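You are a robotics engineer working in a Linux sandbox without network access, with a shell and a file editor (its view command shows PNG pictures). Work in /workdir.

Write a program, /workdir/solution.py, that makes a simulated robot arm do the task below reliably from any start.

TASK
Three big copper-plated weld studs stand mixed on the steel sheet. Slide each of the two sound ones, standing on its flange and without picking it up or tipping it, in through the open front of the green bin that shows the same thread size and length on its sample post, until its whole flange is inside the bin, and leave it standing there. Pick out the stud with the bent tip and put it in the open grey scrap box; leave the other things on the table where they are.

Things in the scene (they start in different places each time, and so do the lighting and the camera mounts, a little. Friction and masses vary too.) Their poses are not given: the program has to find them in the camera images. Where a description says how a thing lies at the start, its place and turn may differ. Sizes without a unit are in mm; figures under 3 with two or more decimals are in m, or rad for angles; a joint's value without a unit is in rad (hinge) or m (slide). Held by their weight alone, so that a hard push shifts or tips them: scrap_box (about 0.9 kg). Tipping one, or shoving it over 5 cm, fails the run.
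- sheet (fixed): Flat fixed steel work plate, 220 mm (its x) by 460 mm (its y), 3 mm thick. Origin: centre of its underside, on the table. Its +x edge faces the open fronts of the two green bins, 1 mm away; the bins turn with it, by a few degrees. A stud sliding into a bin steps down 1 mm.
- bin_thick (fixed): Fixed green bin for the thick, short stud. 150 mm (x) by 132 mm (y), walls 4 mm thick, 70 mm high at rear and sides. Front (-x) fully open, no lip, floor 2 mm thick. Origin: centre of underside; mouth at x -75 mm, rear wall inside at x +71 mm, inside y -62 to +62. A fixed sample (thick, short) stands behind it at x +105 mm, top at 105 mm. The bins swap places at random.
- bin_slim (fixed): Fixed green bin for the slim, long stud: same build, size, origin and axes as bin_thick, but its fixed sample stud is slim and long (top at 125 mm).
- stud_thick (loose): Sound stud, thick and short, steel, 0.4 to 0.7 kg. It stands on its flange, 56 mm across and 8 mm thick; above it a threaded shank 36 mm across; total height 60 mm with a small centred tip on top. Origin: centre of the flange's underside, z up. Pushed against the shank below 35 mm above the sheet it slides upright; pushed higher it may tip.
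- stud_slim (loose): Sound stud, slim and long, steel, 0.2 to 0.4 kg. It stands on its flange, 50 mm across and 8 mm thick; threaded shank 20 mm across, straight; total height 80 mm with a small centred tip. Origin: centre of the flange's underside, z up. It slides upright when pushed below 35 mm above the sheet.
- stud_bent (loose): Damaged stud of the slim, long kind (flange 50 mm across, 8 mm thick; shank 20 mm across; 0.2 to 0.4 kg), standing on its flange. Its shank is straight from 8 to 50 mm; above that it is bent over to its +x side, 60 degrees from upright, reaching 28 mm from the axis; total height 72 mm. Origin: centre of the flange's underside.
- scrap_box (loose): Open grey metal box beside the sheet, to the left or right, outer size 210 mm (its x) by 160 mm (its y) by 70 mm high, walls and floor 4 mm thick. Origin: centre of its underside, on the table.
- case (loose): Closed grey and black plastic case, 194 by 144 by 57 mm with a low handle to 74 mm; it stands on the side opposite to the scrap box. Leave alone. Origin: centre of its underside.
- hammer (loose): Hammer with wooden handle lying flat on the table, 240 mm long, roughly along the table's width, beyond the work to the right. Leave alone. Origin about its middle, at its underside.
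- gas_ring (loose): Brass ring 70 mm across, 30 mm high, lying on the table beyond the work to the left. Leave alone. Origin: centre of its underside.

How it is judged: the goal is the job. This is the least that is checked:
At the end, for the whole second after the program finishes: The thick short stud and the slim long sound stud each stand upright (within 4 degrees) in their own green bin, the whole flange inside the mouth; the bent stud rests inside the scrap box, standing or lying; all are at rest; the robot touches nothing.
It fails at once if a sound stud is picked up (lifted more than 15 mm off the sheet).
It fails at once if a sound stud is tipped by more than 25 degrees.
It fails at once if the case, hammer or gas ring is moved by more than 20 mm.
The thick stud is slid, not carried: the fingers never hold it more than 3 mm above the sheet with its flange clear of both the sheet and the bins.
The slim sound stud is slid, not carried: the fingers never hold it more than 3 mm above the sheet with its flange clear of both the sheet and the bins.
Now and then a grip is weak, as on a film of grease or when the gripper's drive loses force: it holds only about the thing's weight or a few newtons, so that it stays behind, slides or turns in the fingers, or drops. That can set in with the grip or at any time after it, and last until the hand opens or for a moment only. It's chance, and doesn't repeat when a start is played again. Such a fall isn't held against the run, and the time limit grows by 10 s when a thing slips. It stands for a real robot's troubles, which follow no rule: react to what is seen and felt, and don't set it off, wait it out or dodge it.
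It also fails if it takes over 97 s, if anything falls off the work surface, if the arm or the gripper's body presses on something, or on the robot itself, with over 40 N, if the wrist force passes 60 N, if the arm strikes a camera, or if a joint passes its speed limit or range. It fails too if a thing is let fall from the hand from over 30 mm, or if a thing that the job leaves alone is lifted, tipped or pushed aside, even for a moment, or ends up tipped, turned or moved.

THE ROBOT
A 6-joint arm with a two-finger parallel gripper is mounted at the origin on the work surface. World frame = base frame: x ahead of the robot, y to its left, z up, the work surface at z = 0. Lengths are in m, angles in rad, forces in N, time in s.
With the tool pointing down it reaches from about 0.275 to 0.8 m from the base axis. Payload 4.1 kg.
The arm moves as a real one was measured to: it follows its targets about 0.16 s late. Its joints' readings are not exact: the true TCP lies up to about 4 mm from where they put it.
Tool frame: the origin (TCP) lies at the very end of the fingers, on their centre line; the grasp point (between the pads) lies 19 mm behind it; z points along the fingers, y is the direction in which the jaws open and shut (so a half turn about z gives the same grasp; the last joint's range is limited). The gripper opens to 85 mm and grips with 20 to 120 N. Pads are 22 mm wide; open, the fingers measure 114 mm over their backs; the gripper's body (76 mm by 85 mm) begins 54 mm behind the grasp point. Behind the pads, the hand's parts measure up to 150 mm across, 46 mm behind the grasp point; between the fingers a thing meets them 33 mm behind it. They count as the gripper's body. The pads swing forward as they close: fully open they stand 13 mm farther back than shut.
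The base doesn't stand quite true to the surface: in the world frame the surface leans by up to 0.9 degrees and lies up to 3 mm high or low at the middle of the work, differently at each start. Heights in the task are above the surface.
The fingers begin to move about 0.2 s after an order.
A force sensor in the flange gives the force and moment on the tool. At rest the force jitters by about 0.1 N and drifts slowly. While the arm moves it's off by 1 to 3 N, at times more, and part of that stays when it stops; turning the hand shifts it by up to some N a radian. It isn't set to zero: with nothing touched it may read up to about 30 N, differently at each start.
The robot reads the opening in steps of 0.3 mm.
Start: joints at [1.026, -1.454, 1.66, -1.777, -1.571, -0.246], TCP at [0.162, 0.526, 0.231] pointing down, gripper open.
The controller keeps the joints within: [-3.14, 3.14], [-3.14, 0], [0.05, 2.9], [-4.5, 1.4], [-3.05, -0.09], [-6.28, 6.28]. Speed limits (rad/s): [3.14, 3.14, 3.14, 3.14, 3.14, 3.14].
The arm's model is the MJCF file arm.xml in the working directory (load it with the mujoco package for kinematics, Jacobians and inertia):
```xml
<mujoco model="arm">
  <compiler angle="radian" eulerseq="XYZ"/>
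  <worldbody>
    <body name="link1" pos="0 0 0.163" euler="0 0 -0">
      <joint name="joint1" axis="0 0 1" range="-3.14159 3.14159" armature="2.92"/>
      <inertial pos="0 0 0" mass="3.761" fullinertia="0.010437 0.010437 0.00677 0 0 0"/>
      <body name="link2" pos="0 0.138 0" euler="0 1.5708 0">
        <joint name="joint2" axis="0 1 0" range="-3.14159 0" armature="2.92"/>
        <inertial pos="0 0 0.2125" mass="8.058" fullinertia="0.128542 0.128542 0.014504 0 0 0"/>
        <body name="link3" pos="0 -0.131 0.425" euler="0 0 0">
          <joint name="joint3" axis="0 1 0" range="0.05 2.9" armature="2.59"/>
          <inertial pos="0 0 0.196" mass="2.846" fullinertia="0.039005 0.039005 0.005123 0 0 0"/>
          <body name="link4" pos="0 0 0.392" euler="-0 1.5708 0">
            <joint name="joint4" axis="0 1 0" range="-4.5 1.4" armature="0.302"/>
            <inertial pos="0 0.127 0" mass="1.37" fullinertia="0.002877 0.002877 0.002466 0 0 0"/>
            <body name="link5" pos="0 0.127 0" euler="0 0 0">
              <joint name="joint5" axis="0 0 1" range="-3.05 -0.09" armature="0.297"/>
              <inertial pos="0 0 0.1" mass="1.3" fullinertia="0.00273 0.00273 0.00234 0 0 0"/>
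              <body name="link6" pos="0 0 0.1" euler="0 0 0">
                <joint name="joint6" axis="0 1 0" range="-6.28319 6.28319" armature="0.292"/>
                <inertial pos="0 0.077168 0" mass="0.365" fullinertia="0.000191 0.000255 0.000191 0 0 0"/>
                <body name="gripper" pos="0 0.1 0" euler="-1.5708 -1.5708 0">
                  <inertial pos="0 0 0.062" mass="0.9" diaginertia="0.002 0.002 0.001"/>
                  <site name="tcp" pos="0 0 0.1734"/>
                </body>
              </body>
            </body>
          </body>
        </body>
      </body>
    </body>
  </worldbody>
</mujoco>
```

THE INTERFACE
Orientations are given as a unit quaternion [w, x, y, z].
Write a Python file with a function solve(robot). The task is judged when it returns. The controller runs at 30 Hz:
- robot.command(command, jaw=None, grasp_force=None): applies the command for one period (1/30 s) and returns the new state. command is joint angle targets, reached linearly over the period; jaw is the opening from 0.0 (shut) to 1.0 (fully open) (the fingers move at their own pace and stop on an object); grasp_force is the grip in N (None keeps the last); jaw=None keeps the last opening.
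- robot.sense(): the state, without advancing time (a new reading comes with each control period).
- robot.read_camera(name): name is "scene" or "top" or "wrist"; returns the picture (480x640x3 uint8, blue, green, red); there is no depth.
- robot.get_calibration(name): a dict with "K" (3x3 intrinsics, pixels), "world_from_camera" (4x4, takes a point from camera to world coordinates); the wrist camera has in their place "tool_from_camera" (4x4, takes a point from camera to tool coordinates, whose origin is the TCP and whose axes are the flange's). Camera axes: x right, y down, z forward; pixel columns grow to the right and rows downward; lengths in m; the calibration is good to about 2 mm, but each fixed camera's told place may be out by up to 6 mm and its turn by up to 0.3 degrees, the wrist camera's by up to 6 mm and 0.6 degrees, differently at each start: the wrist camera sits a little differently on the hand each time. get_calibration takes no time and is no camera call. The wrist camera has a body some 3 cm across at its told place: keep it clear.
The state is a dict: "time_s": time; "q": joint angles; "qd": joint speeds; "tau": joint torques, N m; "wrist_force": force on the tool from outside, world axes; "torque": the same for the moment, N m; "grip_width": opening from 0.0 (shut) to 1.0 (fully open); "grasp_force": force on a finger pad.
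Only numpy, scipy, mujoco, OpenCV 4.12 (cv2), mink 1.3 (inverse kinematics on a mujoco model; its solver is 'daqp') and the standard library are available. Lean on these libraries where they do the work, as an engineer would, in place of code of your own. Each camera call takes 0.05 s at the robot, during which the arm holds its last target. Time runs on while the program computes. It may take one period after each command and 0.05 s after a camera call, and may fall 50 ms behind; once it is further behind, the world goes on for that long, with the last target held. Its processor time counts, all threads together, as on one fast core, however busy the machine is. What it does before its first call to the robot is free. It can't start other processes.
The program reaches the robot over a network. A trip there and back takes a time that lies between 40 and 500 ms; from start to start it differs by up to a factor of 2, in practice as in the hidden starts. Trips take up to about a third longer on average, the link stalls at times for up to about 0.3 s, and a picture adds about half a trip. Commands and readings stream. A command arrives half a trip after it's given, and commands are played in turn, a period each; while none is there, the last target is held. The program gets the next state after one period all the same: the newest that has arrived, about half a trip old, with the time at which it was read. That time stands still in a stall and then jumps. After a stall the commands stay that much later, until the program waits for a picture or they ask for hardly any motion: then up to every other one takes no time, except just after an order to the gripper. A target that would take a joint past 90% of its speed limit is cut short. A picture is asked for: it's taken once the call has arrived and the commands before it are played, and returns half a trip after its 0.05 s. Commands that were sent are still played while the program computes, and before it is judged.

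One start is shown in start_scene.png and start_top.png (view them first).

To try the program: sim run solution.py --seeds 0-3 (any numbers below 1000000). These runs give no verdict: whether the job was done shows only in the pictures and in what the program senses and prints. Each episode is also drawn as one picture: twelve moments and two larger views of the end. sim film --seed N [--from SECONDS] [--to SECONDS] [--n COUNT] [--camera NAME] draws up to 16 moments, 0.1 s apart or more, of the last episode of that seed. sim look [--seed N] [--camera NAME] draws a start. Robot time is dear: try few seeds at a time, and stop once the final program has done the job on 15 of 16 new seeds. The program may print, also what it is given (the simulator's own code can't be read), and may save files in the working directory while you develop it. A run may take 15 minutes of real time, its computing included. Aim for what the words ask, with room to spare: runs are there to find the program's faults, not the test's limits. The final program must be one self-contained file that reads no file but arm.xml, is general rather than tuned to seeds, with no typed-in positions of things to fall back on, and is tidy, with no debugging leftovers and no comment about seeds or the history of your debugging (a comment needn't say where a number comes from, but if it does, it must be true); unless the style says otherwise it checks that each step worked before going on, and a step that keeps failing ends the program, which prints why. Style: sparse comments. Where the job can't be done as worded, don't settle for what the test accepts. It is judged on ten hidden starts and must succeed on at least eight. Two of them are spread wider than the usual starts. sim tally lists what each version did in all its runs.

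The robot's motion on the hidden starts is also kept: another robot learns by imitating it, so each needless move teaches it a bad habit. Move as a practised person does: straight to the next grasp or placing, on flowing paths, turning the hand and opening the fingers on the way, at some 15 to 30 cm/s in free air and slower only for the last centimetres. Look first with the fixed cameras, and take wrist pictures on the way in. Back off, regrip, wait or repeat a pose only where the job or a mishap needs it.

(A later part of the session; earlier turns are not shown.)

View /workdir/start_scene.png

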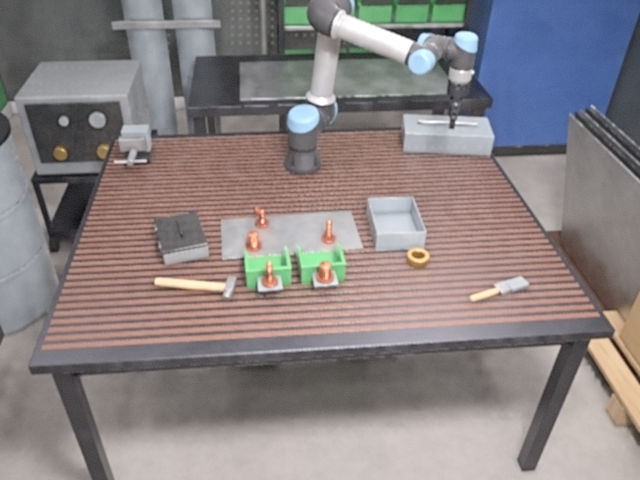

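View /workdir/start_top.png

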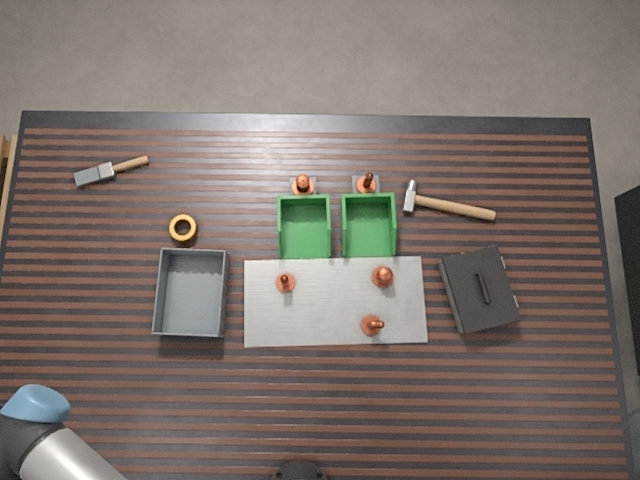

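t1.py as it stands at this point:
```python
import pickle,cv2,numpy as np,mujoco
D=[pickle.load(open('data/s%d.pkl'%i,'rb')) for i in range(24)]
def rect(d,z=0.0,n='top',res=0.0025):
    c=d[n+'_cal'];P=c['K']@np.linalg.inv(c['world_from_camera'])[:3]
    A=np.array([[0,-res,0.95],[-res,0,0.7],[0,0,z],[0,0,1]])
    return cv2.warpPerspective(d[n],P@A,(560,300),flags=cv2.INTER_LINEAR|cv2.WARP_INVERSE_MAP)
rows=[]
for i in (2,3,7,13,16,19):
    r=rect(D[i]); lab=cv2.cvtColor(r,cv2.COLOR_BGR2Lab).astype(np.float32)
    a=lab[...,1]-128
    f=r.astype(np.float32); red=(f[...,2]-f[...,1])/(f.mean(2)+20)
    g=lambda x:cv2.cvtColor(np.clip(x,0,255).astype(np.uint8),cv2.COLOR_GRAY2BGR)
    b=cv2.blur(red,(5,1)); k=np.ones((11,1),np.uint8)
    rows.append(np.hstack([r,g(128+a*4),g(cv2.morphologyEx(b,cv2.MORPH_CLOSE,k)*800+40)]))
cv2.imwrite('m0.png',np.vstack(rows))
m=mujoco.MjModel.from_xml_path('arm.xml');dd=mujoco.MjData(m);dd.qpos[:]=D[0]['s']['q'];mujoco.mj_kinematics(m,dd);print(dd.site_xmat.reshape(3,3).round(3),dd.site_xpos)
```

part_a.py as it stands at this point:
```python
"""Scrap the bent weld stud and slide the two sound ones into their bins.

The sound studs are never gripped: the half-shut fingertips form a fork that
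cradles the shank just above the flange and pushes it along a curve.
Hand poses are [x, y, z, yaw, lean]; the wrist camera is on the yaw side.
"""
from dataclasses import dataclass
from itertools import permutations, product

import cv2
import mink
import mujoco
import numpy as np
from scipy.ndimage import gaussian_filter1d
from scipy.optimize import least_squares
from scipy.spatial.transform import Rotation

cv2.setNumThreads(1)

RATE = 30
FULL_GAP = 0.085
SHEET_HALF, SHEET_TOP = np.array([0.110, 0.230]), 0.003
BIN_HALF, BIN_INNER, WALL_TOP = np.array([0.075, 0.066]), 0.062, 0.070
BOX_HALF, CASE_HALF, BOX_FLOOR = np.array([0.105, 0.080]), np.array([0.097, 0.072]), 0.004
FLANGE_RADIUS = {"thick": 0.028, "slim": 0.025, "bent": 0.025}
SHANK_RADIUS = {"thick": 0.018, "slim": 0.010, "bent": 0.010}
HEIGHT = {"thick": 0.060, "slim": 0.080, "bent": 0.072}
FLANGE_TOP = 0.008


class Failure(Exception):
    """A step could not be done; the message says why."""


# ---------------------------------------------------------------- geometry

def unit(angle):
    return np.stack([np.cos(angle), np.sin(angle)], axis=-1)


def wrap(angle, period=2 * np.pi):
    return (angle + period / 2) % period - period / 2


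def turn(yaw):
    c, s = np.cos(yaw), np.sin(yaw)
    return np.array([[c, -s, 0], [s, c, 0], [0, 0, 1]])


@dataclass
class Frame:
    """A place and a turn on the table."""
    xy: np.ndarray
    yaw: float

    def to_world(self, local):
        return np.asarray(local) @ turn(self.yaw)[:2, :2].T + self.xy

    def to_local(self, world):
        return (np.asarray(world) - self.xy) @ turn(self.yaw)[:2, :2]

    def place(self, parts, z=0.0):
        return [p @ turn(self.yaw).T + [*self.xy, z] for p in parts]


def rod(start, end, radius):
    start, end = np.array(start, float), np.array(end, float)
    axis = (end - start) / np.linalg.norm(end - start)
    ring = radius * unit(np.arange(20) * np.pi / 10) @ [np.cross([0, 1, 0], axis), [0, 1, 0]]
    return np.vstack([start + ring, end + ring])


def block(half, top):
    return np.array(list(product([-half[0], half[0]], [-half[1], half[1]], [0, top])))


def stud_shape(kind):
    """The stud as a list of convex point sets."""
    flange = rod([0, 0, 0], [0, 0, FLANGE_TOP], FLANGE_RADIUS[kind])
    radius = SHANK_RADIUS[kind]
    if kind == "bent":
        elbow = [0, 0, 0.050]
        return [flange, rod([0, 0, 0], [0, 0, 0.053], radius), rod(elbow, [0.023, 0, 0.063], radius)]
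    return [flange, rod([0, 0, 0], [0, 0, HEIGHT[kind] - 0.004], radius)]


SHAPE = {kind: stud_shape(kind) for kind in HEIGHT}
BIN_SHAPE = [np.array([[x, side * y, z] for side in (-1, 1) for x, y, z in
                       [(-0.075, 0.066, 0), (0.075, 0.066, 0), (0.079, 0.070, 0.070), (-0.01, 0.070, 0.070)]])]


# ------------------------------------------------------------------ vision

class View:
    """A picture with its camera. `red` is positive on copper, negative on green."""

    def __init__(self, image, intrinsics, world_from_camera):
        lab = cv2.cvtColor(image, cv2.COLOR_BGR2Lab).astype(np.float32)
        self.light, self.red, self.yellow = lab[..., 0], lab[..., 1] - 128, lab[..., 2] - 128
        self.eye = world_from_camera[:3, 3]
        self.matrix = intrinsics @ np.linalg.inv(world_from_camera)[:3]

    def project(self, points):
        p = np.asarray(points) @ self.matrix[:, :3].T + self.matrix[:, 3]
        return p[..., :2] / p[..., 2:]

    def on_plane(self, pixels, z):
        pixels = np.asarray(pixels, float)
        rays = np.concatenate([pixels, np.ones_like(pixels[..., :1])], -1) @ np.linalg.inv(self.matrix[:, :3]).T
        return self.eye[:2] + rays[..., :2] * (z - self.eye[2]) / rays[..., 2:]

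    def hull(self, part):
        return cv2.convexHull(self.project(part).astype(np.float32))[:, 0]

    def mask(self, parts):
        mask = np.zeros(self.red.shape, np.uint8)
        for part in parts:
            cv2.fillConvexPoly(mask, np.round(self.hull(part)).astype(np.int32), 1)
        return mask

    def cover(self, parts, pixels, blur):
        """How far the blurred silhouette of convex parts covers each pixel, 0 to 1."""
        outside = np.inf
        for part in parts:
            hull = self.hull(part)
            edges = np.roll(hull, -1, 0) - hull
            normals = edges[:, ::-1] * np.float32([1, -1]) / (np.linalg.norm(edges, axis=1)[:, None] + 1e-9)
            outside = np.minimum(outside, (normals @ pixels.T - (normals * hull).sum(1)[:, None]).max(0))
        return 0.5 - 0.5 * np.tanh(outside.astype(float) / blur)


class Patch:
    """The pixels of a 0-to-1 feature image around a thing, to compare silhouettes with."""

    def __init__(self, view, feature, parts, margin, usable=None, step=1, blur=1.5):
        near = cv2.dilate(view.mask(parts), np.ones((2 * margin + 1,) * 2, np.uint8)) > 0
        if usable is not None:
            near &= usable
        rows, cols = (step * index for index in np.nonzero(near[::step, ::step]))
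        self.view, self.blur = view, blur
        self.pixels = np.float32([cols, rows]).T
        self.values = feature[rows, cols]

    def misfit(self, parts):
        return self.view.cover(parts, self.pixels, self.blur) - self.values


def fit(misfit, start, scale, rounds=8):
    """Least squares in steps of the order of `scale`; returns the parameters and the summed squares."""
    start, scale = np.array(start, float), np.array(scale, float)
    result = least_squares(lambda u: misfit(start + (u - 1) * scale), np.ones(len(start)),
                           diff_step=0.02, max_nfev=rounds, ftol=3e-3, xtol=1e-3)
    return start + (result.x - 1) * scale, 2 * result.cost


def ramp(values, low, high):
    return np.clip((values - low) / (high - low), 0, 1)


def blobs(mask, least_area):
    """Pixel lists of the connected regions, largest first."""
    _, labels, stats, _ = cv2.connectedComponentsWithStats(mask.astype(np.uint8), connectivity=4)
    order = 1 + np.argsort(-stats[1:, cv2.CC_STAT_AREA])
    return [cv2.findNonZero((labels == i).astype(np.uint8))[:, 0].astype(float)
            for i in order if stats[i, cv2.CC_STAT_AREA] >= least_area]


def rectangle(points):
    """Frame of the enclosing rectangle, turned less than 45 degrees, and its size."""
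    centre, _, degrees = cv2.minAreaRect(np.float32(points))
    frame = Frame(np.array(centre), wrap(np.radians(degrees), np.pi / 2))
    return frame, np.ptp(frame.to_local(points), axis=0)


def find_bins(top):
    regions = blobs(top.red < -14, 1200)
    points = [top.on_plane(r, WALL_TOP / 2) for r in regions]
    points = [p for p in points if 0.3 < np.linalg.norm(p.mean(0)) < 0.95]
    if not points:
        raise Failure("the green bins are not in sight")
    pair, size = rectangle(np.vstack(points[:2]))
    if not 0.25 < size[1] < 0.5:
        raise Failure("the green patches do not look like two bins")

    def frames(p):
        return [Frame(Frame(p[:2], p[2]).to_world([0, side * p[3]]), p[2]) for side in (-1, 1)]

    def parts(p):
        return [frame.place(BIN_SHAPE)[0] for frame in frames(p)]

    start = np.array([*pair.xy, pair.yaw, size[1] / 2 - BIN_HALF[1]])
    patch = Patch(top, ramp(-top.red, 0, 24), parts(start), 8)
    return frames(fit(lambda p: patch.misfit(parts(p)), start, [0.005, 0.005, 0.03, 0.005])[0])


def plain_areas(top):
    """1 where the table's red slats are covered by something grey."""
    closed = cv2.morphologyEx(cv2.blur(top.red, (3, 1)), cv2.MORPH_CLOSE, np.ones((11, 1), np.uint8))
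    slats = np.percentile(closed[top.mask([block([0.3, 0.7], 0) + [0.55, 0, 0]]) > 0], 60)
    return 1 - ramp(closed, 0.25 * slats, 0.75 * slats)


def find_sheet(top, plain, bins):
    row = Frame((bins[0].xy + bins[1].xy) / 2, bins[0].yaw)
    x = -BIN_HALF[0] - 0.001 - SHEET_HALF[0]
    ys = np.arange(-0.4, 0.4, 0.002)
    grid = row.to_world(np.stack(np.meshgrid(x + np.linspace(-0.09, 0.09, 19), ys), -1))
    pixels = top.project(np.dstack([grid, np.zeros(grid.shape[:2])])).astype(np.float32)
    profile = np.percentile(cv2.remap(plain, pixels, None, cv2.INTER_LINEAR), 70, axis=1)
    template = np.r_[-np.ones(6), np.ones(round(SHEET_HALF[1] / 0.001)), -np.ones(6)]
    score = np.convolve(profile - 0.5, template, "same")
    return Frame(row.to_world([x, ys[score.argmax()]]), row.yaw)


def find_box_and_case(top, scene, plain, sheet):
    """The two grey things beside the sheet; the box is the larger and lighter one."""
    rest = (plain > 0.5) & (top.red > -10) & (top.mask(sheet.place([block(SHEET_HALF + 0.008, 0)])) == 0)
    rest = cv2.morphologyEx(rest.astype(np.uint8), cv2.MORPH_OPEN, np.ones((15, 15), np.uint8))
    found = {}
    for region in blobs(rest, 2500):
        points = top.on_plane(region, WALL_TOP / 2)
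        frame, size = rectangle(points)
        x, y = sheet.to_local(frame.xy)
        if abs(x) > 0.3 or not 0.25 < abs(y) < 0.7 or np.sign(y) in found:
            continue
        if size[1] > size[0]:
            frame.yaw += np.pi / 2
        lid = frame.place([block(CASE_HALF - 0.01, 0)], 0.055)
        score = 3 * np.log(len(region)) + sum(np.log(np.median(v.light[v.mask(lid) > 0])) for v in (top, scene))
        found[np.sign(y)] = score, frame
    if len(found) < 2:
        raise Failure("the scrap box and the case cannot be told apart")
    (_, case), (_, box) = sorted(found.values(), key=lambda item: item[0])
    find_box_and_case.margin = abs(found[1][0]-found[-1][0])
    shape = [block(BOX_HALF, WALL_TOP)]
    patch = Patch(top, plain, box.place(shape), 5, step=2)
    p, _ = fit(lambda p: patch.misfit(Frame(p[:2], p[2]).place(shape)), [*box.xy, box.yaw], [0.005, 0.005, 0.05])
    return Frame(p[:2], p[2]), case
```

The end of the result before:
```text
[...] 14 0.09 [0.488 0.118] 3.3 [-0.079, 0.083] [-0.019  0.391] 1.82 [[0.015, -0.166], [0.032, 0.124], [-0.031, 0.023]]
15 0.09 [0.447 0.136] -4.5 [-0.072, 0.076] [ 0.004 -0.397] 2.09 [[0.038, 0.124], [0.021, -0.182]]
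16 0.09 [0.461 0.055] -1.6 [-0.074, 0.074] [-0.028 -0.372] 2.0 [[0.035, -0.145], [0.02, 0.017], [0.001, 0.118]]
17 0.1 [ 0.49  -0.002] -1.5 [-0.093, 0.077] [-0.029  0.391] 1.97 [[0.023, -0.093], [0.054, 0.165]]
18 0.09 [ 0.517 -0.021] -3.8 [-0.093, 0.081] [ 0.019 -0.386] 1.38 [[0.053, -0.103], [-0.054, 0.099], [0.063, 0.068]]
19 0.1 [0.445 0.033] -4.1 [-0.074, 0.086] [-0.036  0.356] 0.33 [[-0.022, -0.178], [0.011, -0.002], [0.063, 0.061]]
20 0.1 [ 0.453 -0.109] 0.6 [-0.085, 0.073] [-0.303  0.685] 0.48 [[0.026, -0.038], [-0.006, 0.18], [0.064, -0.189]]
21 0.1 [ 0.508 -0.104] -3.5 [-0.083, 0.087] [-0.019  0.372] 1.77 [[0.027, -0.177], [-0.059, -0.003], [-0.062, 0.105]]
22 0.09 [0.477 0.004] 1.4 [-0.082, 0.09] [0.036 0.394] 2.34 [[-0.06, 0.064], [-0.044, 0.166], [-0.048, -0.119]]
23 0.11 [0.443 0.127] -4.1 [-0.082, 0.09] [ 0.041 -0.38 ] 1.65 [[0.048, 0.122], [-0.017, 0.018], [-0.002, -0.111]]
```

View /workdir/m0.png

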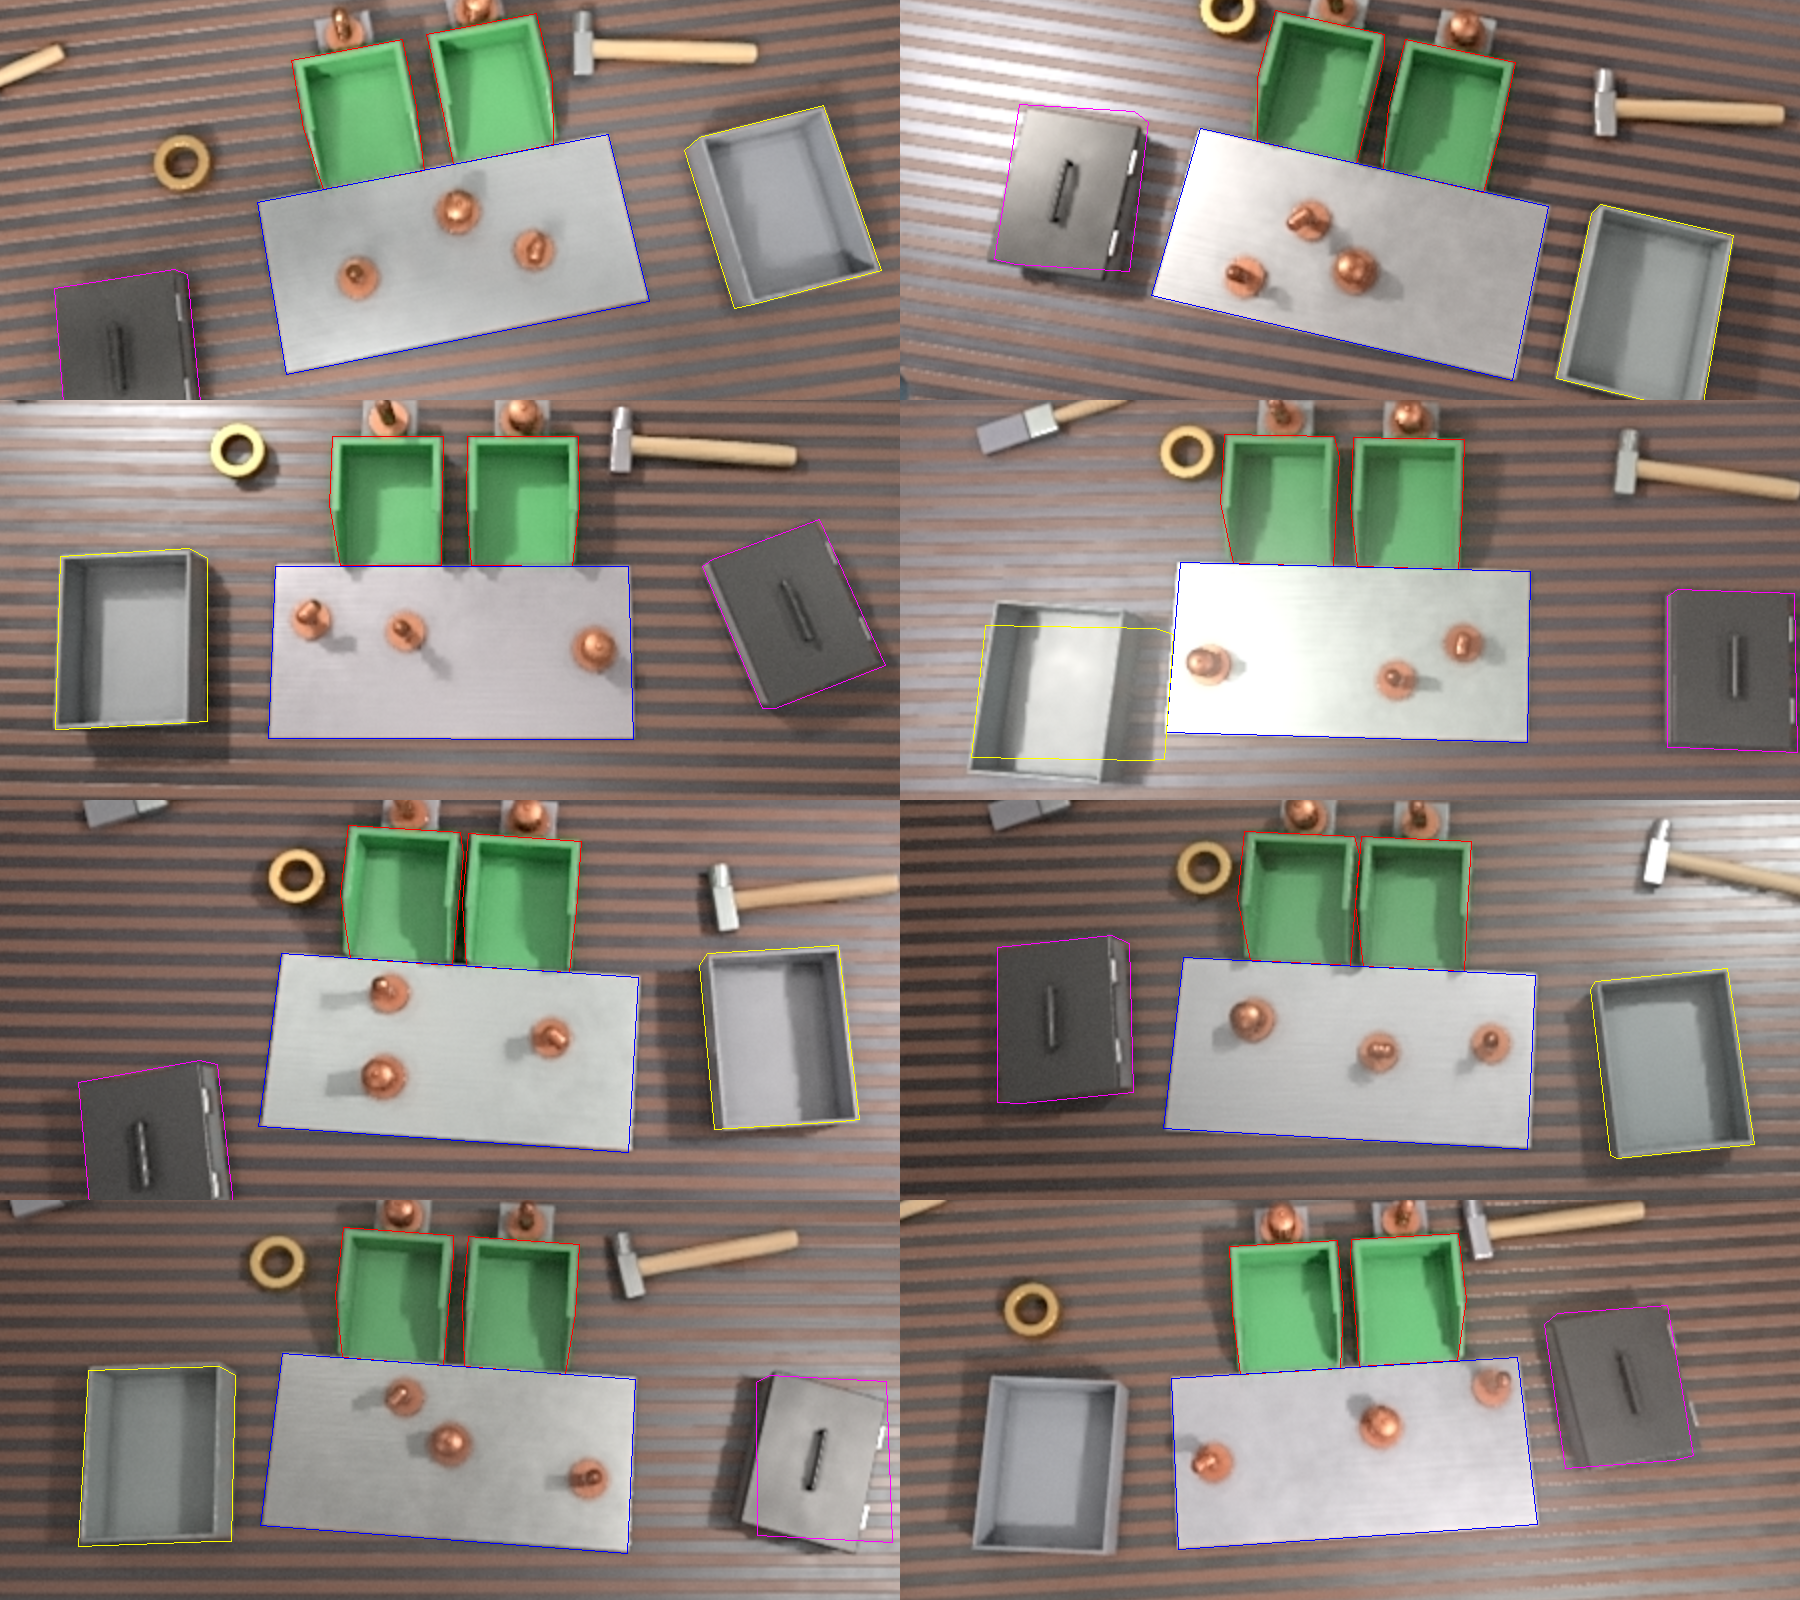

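```bash
cd /workdir; cat > t1.py <<'E'
import pickle
from part_a import *
rows=[]
for i in (2,5,8,13,20,19):
    d=pickle.load(open('data/s%d.pkl'%i,'rb'))
    top=View(d['top'],d['top_cal']['K'],d['top_cal']['world_from_camera'])
    res=.0025;A=np.array([[0,-res,0.9],[-res,0,0.7],[0,0,0],[0,0,1]])
    W=lambda im:cv2.warpPerspective(im,top.matrix@A,(560,300),flags=cv2.INTER_LINEAR|cv2.WARP_INVERSE_MAP)
    c=cv2.blur(W(top.red+top.yellow),(5,1));k=np.ones((11,1),np.uint8)
    cl=cv2.morphologyEx(c,cv2.MORPH_CLOSE,k);op=cv2.morphologyEx(c,cv2.MORPH_OPEN,k)
    g=lambda x:cv2.cvtColor(np.clip(x,0,255).astype(np.uint8),cv2.COLOR_GRAY2BGR)
    rows.append(np.hstack([W(d['top']),g((cl-op)*15),g(255*ramp(cl-op,2,6))]))
cv2.imwrite('m0.png',np.vstack(rows))
E
python t1.py
```

View /workdir/m0.png

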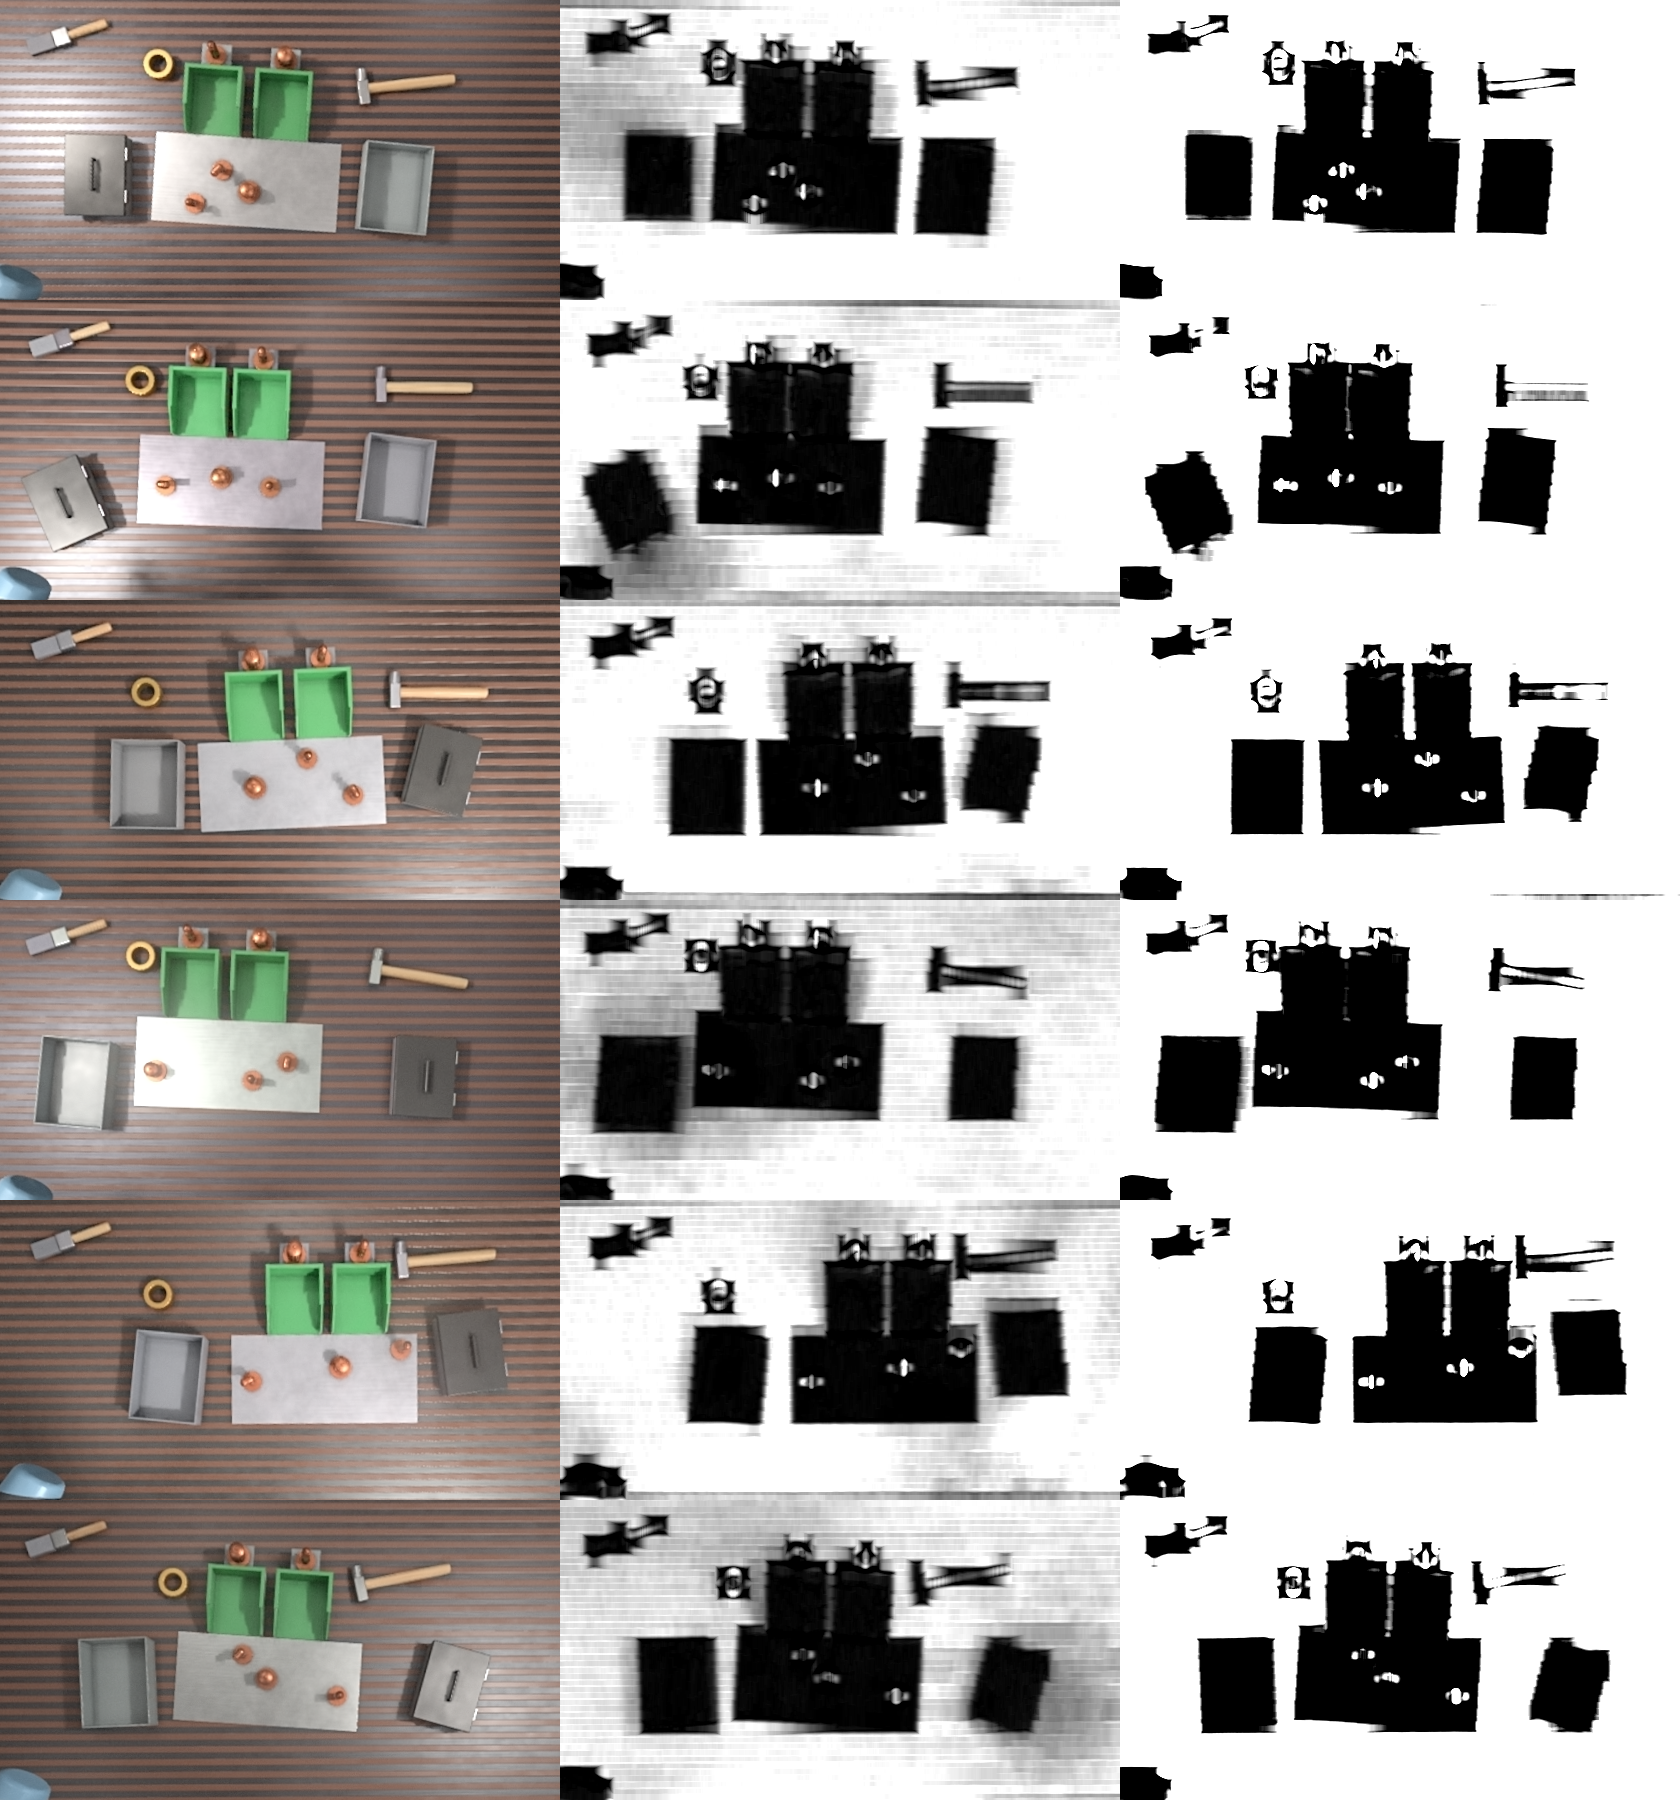

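```bash
cd /workdir; python - <<'E'
s=open('part_a.py').read()
a=s.index('def plain_areas');b=s.index('def find_sheet')
s=s[:a]+'''def plain_areas(top):
    """1 where the colour stripes of the table's slats are covered by something."""
    colour, across = cv2.blur(top.red + top.yellow, (3, 1)), np.ones((11, 1), np.uint8)
    contrast = cv2.morphologyEx(colour, cv2.MORPH_CLOSE, across) - cv2.morphologyEx(colour, cv2.MORPH_OPEN, across)
    return 1 - ramp(contrast, 2.5, 6.5)


'''+s[b:]
a=s.index('def find_box_and_case')
s=s[:a]+'''def find_box_and_case(top, scene, plain, sheet):
    """Of the two grey things beside the sheet the box is larger, lighter and has no handle."""
    rest = (plain > 0.5) & (top.red > -10) & (top.mask(sheet.place([block(SHEET_HALF + 0.008, 0)])) == 0)
    rest = cv2.morphologyEx(rest.astype(np.uint8), cv2.MORPH_OPEN, np.ones((21, 21), np.uint8))
    dark_lines = cv2.morphologyEx(np.log(top.light + 10), cv2.MORPH_BLACKHAT, np.ones((11, 11), np.uint8))
    found = {}
    for region in blobs(rest, 3000):
        frame, size = rectangle(top.on_plane(region, WALL_TOP / 2))
        x, y = sheet.to_local(frame.xy)
        if abs(x) > 0.22 or not 0.25 < abs(y) < 0.62 or np.sign(y) in found:
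            continue
        lid, middle = (frame.place([block(half, 0)], 0.055) for half in (CASE_HALF - 0.01, [0.03, 0.03]))
        score = (3 * np.log(len(region)) - 3 * np.percentile(dark_lines[top.mask(middle) > 0], 95)
                 + sum(np.log(np.median(v.light[v.mask(lid) > 0])) for v in (top, scene)))
        found[np.sign(y)] = score, frame
    if len(found) < 2:
        raise Failure("the scrap box and the case are not both in sight")
    (_, case), (_, box) = sorted(found.values(), key=lambda item: item[0])
    find_box_and_case.margin = abs(found[1][0]-found[-1][0])
    return fit_block(top, plain, box, block(BOX_HALF, WALL_TOP)), fit_block(top, plain, case, block(CASE_HALF, 0.057))


def fit_block(top, plain, frame, shape):
    patch = Patch(top, plain, frame.place([shape]), 6, step=2)
    p, _ = fit(lambda p: patch.misfit(Frame(p[:2], p[2]).place([shape])), [*frame.xy, frame.yaw], [0.005, 0.005, 0.05])
    return Frame(p[:2], p[2])


def copper_patch(view, xy, z, usable, margin, step=1):
    """The surroundings of a stud, with its own colour scaled to 1 and the ground's to 0."""
    outline = Frame(xy, 0).place([rod([0, 0, 0], [0, 0, 0.072], 0.028)], z)
    patch = Patch(view, view.red + 0.5 * view.yellow, outline, margin, usable, step)
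    if len(patch.values) > 20:
        grey = patch.values[patch.values > -8]
        low, high = np.percentile(grey if len(grey) > 10 else patch.values, [15, 90])
        patch.values = ramp(patch.values, low + 0.1 * (high - low), low + 0.8 * max(high - low, 10))
    return patch


def stud_costs(patch, xy, z, kinds):
    """For each kind the best place and the misfit; for the bent stud one misfit per turn in BEND_TURNS."""
    places, costs = {}, {}
    for kind in kinds:
        shape, turns = SHAPE[kind], [0.0]
        if kind == "bent":
            shape, turns = shape[:2], BEND_TURNS
        place, _ = fit(lambda p: patch.misfit(Frame(p, 0).place(shape, z)), xy, [0.004, 0.004], rounds=5)
        places[kind] = place
        costs[kind] = np.array([np.sum(patch.misfit(Frame(place, t).place(SHAPE[kind], z)) ** 2) for t in turns])
    return places, costs


def best_assignment(costs, kinds):
    """The order of `kinds` that fits the things best, given each thing's cost per kind."""
    r=sorted((sum(c[k].min() for c, k in zip(costs, order)),order) for order in permutations(kinds))
    best_assignment.margin=round(r[1][0]-r[0][0],1),round(r[0][0],1)
    return r[0][1]


def name_bins(views, bins):
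    kinds, costs = ("thick", "slim"), []
    for frame in bins:
        xy, total = frame.to_world([0.105, 0]), dict.fromkeys(kinds, 0)
        for view in views:
            backdrop = view.mask(frame.place(BIN_SHAPE) + Frame(xy, frame.yaw).place([block([0.03, 0.036], 0)], 0.045))
            _, cost = stud_costs(copper_patch(view, xy, 0.045, backdrop > 0, 4), xy, 0.045, kinds)
            total = {k: total[k] + cost[k] for k in kinds}
        costs.append(total)
    return dict(zip(best_assignment(costs, kinds), bins))


def find_studs(top, scene, sheet, bins):
    on_sheet = top.mask(sheet.place([block(SHEET_HALF - 0.004, 0)], SHEET_TOP)) > 0
    colour = top.red + 0.5 * top.yellow
    copper = (colour > np.median(colour[on_sheet]) + 9) & on_sheet
    regions = blobs(cv2.morphologyEx(copper.astype(np.uint8), cv2.MORPH_CLOSE, np.ones((3, 3), np.uint8)), 120)[:3]
    if len(regions) < 3:
        raise Failure("there are not three studs to be seen on the sheet")
    spots = [top.on_plane(r.mean(0), 0.012) for r in regions]
    places, costs = [], []
    for xy in spots:
        others = [part for o in spots if o is not xy for part in Frame(o, 0).place([rod([0, 0, 0], [0, 0, 0.075], 0.028)])]
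        results = []
        for view in (top, scene):
            usable = view.mask(sheet.place([block(SHEET_HALF - 0.006, 0)], SHEET_TOP)) > view.mask(others)
            results.append(stud_costs(copper_patch(view, xy, SHEET_TOP, usable & (view.red > -8), 5), xy, SHEET_TOP, SHAPE))
        places.append(results[0][0])
        costs.append({k: results[0][1][k] + results[1][1][k] for k in SHAPE})
    order = best_assignment(costs, SHAPE)
    return {k: (p[k], c) for k, p, c in zip(order, places, costs)}
'''
s=s.replace('FLANGE_TOP = 0.008\n','FLANGE_TOP = 0.008\nBEND_TURNS = np.arange(18) * np.pi / 9\n')
open('part_a.py','w').write(s)
E
cat > t2.py <<'E'
import pickle,time
from part_a import *
ims=[]
for i in range(24):
    d=pickle.load(open('data/s%d.pkl'%i,'rb'));t=time.time()
    top,scene=[View(d[n],d[n+'_cal']['K'],d[n+'_cal']['world_from_camera']) for n in('top','scene')]
    bins=find_bins(top);pl=plain_areas(top);sh=find_sheet(top,pl,bins);box,case=find_box_and_case(top,scene,pl,sh)
    t1=time.time();nb=name_bins((top,scene),bins);m1=best_assignment.margin
    st=find_studs(top,scene,sh,bins)
    print(i,round(t1-t,2),round(time.time()-t,2),sh.to_local(box.xy).round(3),round(find_box_and_case.margin,2),'thick left' if nb['thick'] is bins[1] else 'thick right',*m1,'|',*best_assignment.margin)
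    row=[]
    for v,n in ((top,'top'),(scene,'scene')):
      for k in ('thick','slim','bent'):
        xy,c=st[k];parts=Frame(xy,BEND_TURNS[c[k].argmin()]).place(SHAPE[k],.003)
        cc=np.int32(v.project([*xy,.03]))-18
        im=cv2.resize(d[n][cc[1]:cc[1]+36,cc[0]:cc[0]+36],None,fx=4,fy=4,interpolation=cv2.INTER_CUBIC)
        if n=='top':
          for p in parts[1:]: cv2.polylines(im,[np.int32((v.hull(p)-cc)*4+2)],True,(255,0,0),1)
        row.append(im)
    cv2.putText(row[0],str(i),(2,14),0,.5,(0,0,255))
    ims.append(np.hstack(row))
cv2.imwrite('m0.png',np.hstack([np.vstack(ims[:12]),np.vstack(ims[12:])]))
E
OMP_NUM_THREADS=1 python t2.py
```

View /workdir/m0.png

```text
0 0.38 0.57 [0.003 0.401] 3.04 thick right 72.4 74.7 | 6.9 29.5
1 0.13 0.31 [-0.031 -0.407] 2.56 thick right 76.2 99.3 | 1.5 28.2
2 0.09 0.27 [ 0.01  -0.365] 2.81 thick right 64.6 93.1 | 2.1 48.5
3 0.07 0.26 [0.011 0.394] 3.39 thick right 65.1 93.0 | 15.0 64.9
4 0.1 0.28 [-0.041  0.381] 2.26 thick right 89.8 81.4 | 7.8 26.3
5 0.08 0.26 [ 0.021 -0.406] 2.27 thick left 60.6 99.6 | 10.2 42.5
6 0.08 0.26 [-0.041  0.391] 1.81 thick left 63.2 110.1 | 11.5 73.6
7 0.08 0.27 [ 0.012 -0.408] 3.52 thick right 62.1 115.2 | 5.8 45.8
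8 0.09 0.28 [0.005 0.348] 3.03 thick left 74.3 80.2 | 8.1 36.9
9 0.08 0.26 [-0.041 -0.364] 3.55 thick left 66.8 103.9 | 3.6 29.7
10 0.08 0.27 [-0.054  0.395] 1.8 thick right 79.4 79.4 | 21.2 39.2
11 0.07 0.26 [ 0.032 -0.379] 3.28 thick left 77.9 112.9 | 28.7 74.7
12 0.08 0.27 [ 0.039 -0.401] 3.03 thick right 71.3 70.7 | 1.9 65.1
13 0.09 0.27 [-0.067  0.349] 3.76 thick right 64.4 106.8 | 1.7 58.0
14 0.08 0.25 [-0.017  0.391] 3.55 thick left 69.2 109.5 | 17.6 45.9
15 0.09 0.28 [ 0.004 -0.396] 2.85 thick left 68.0 94.9 | 16.6 47.0
16 0.08 0.27 [-0.029 -0.374] 3.64 thick right 69.8 70.3 | 23.0 59.3
17 0.09 0.27 [-0.027  0.391] 2.83 thick left 74.6 100.2 | 12.8 51.0
18 0.07 0.26 [ 0.019 -0.386] 2.83 thick left 56.3 120.3 | 5.0 110.7
19 0.08 0.27 [-0.036  0.356] 3.43 thick left 60.0 92.1 | 0.7 32.0
20 0.07 0.26 [0.004 0.381] 2.13 thick left 68.6 79.0 | 10.9 44.0
21 0.07 0.25 [-0.018  0.371] 3.13 thick left 66.5 91.2 | 0.3 31.3
22 0.07 0.24 [0.036 0.393] 3.03 thick left 86.8 94.5 | 0.0 28.4
23 0.08 0.26 [ 0.043 -0.379] 3.62 thick right 71.5 74.1 | 3.0 66.5
```

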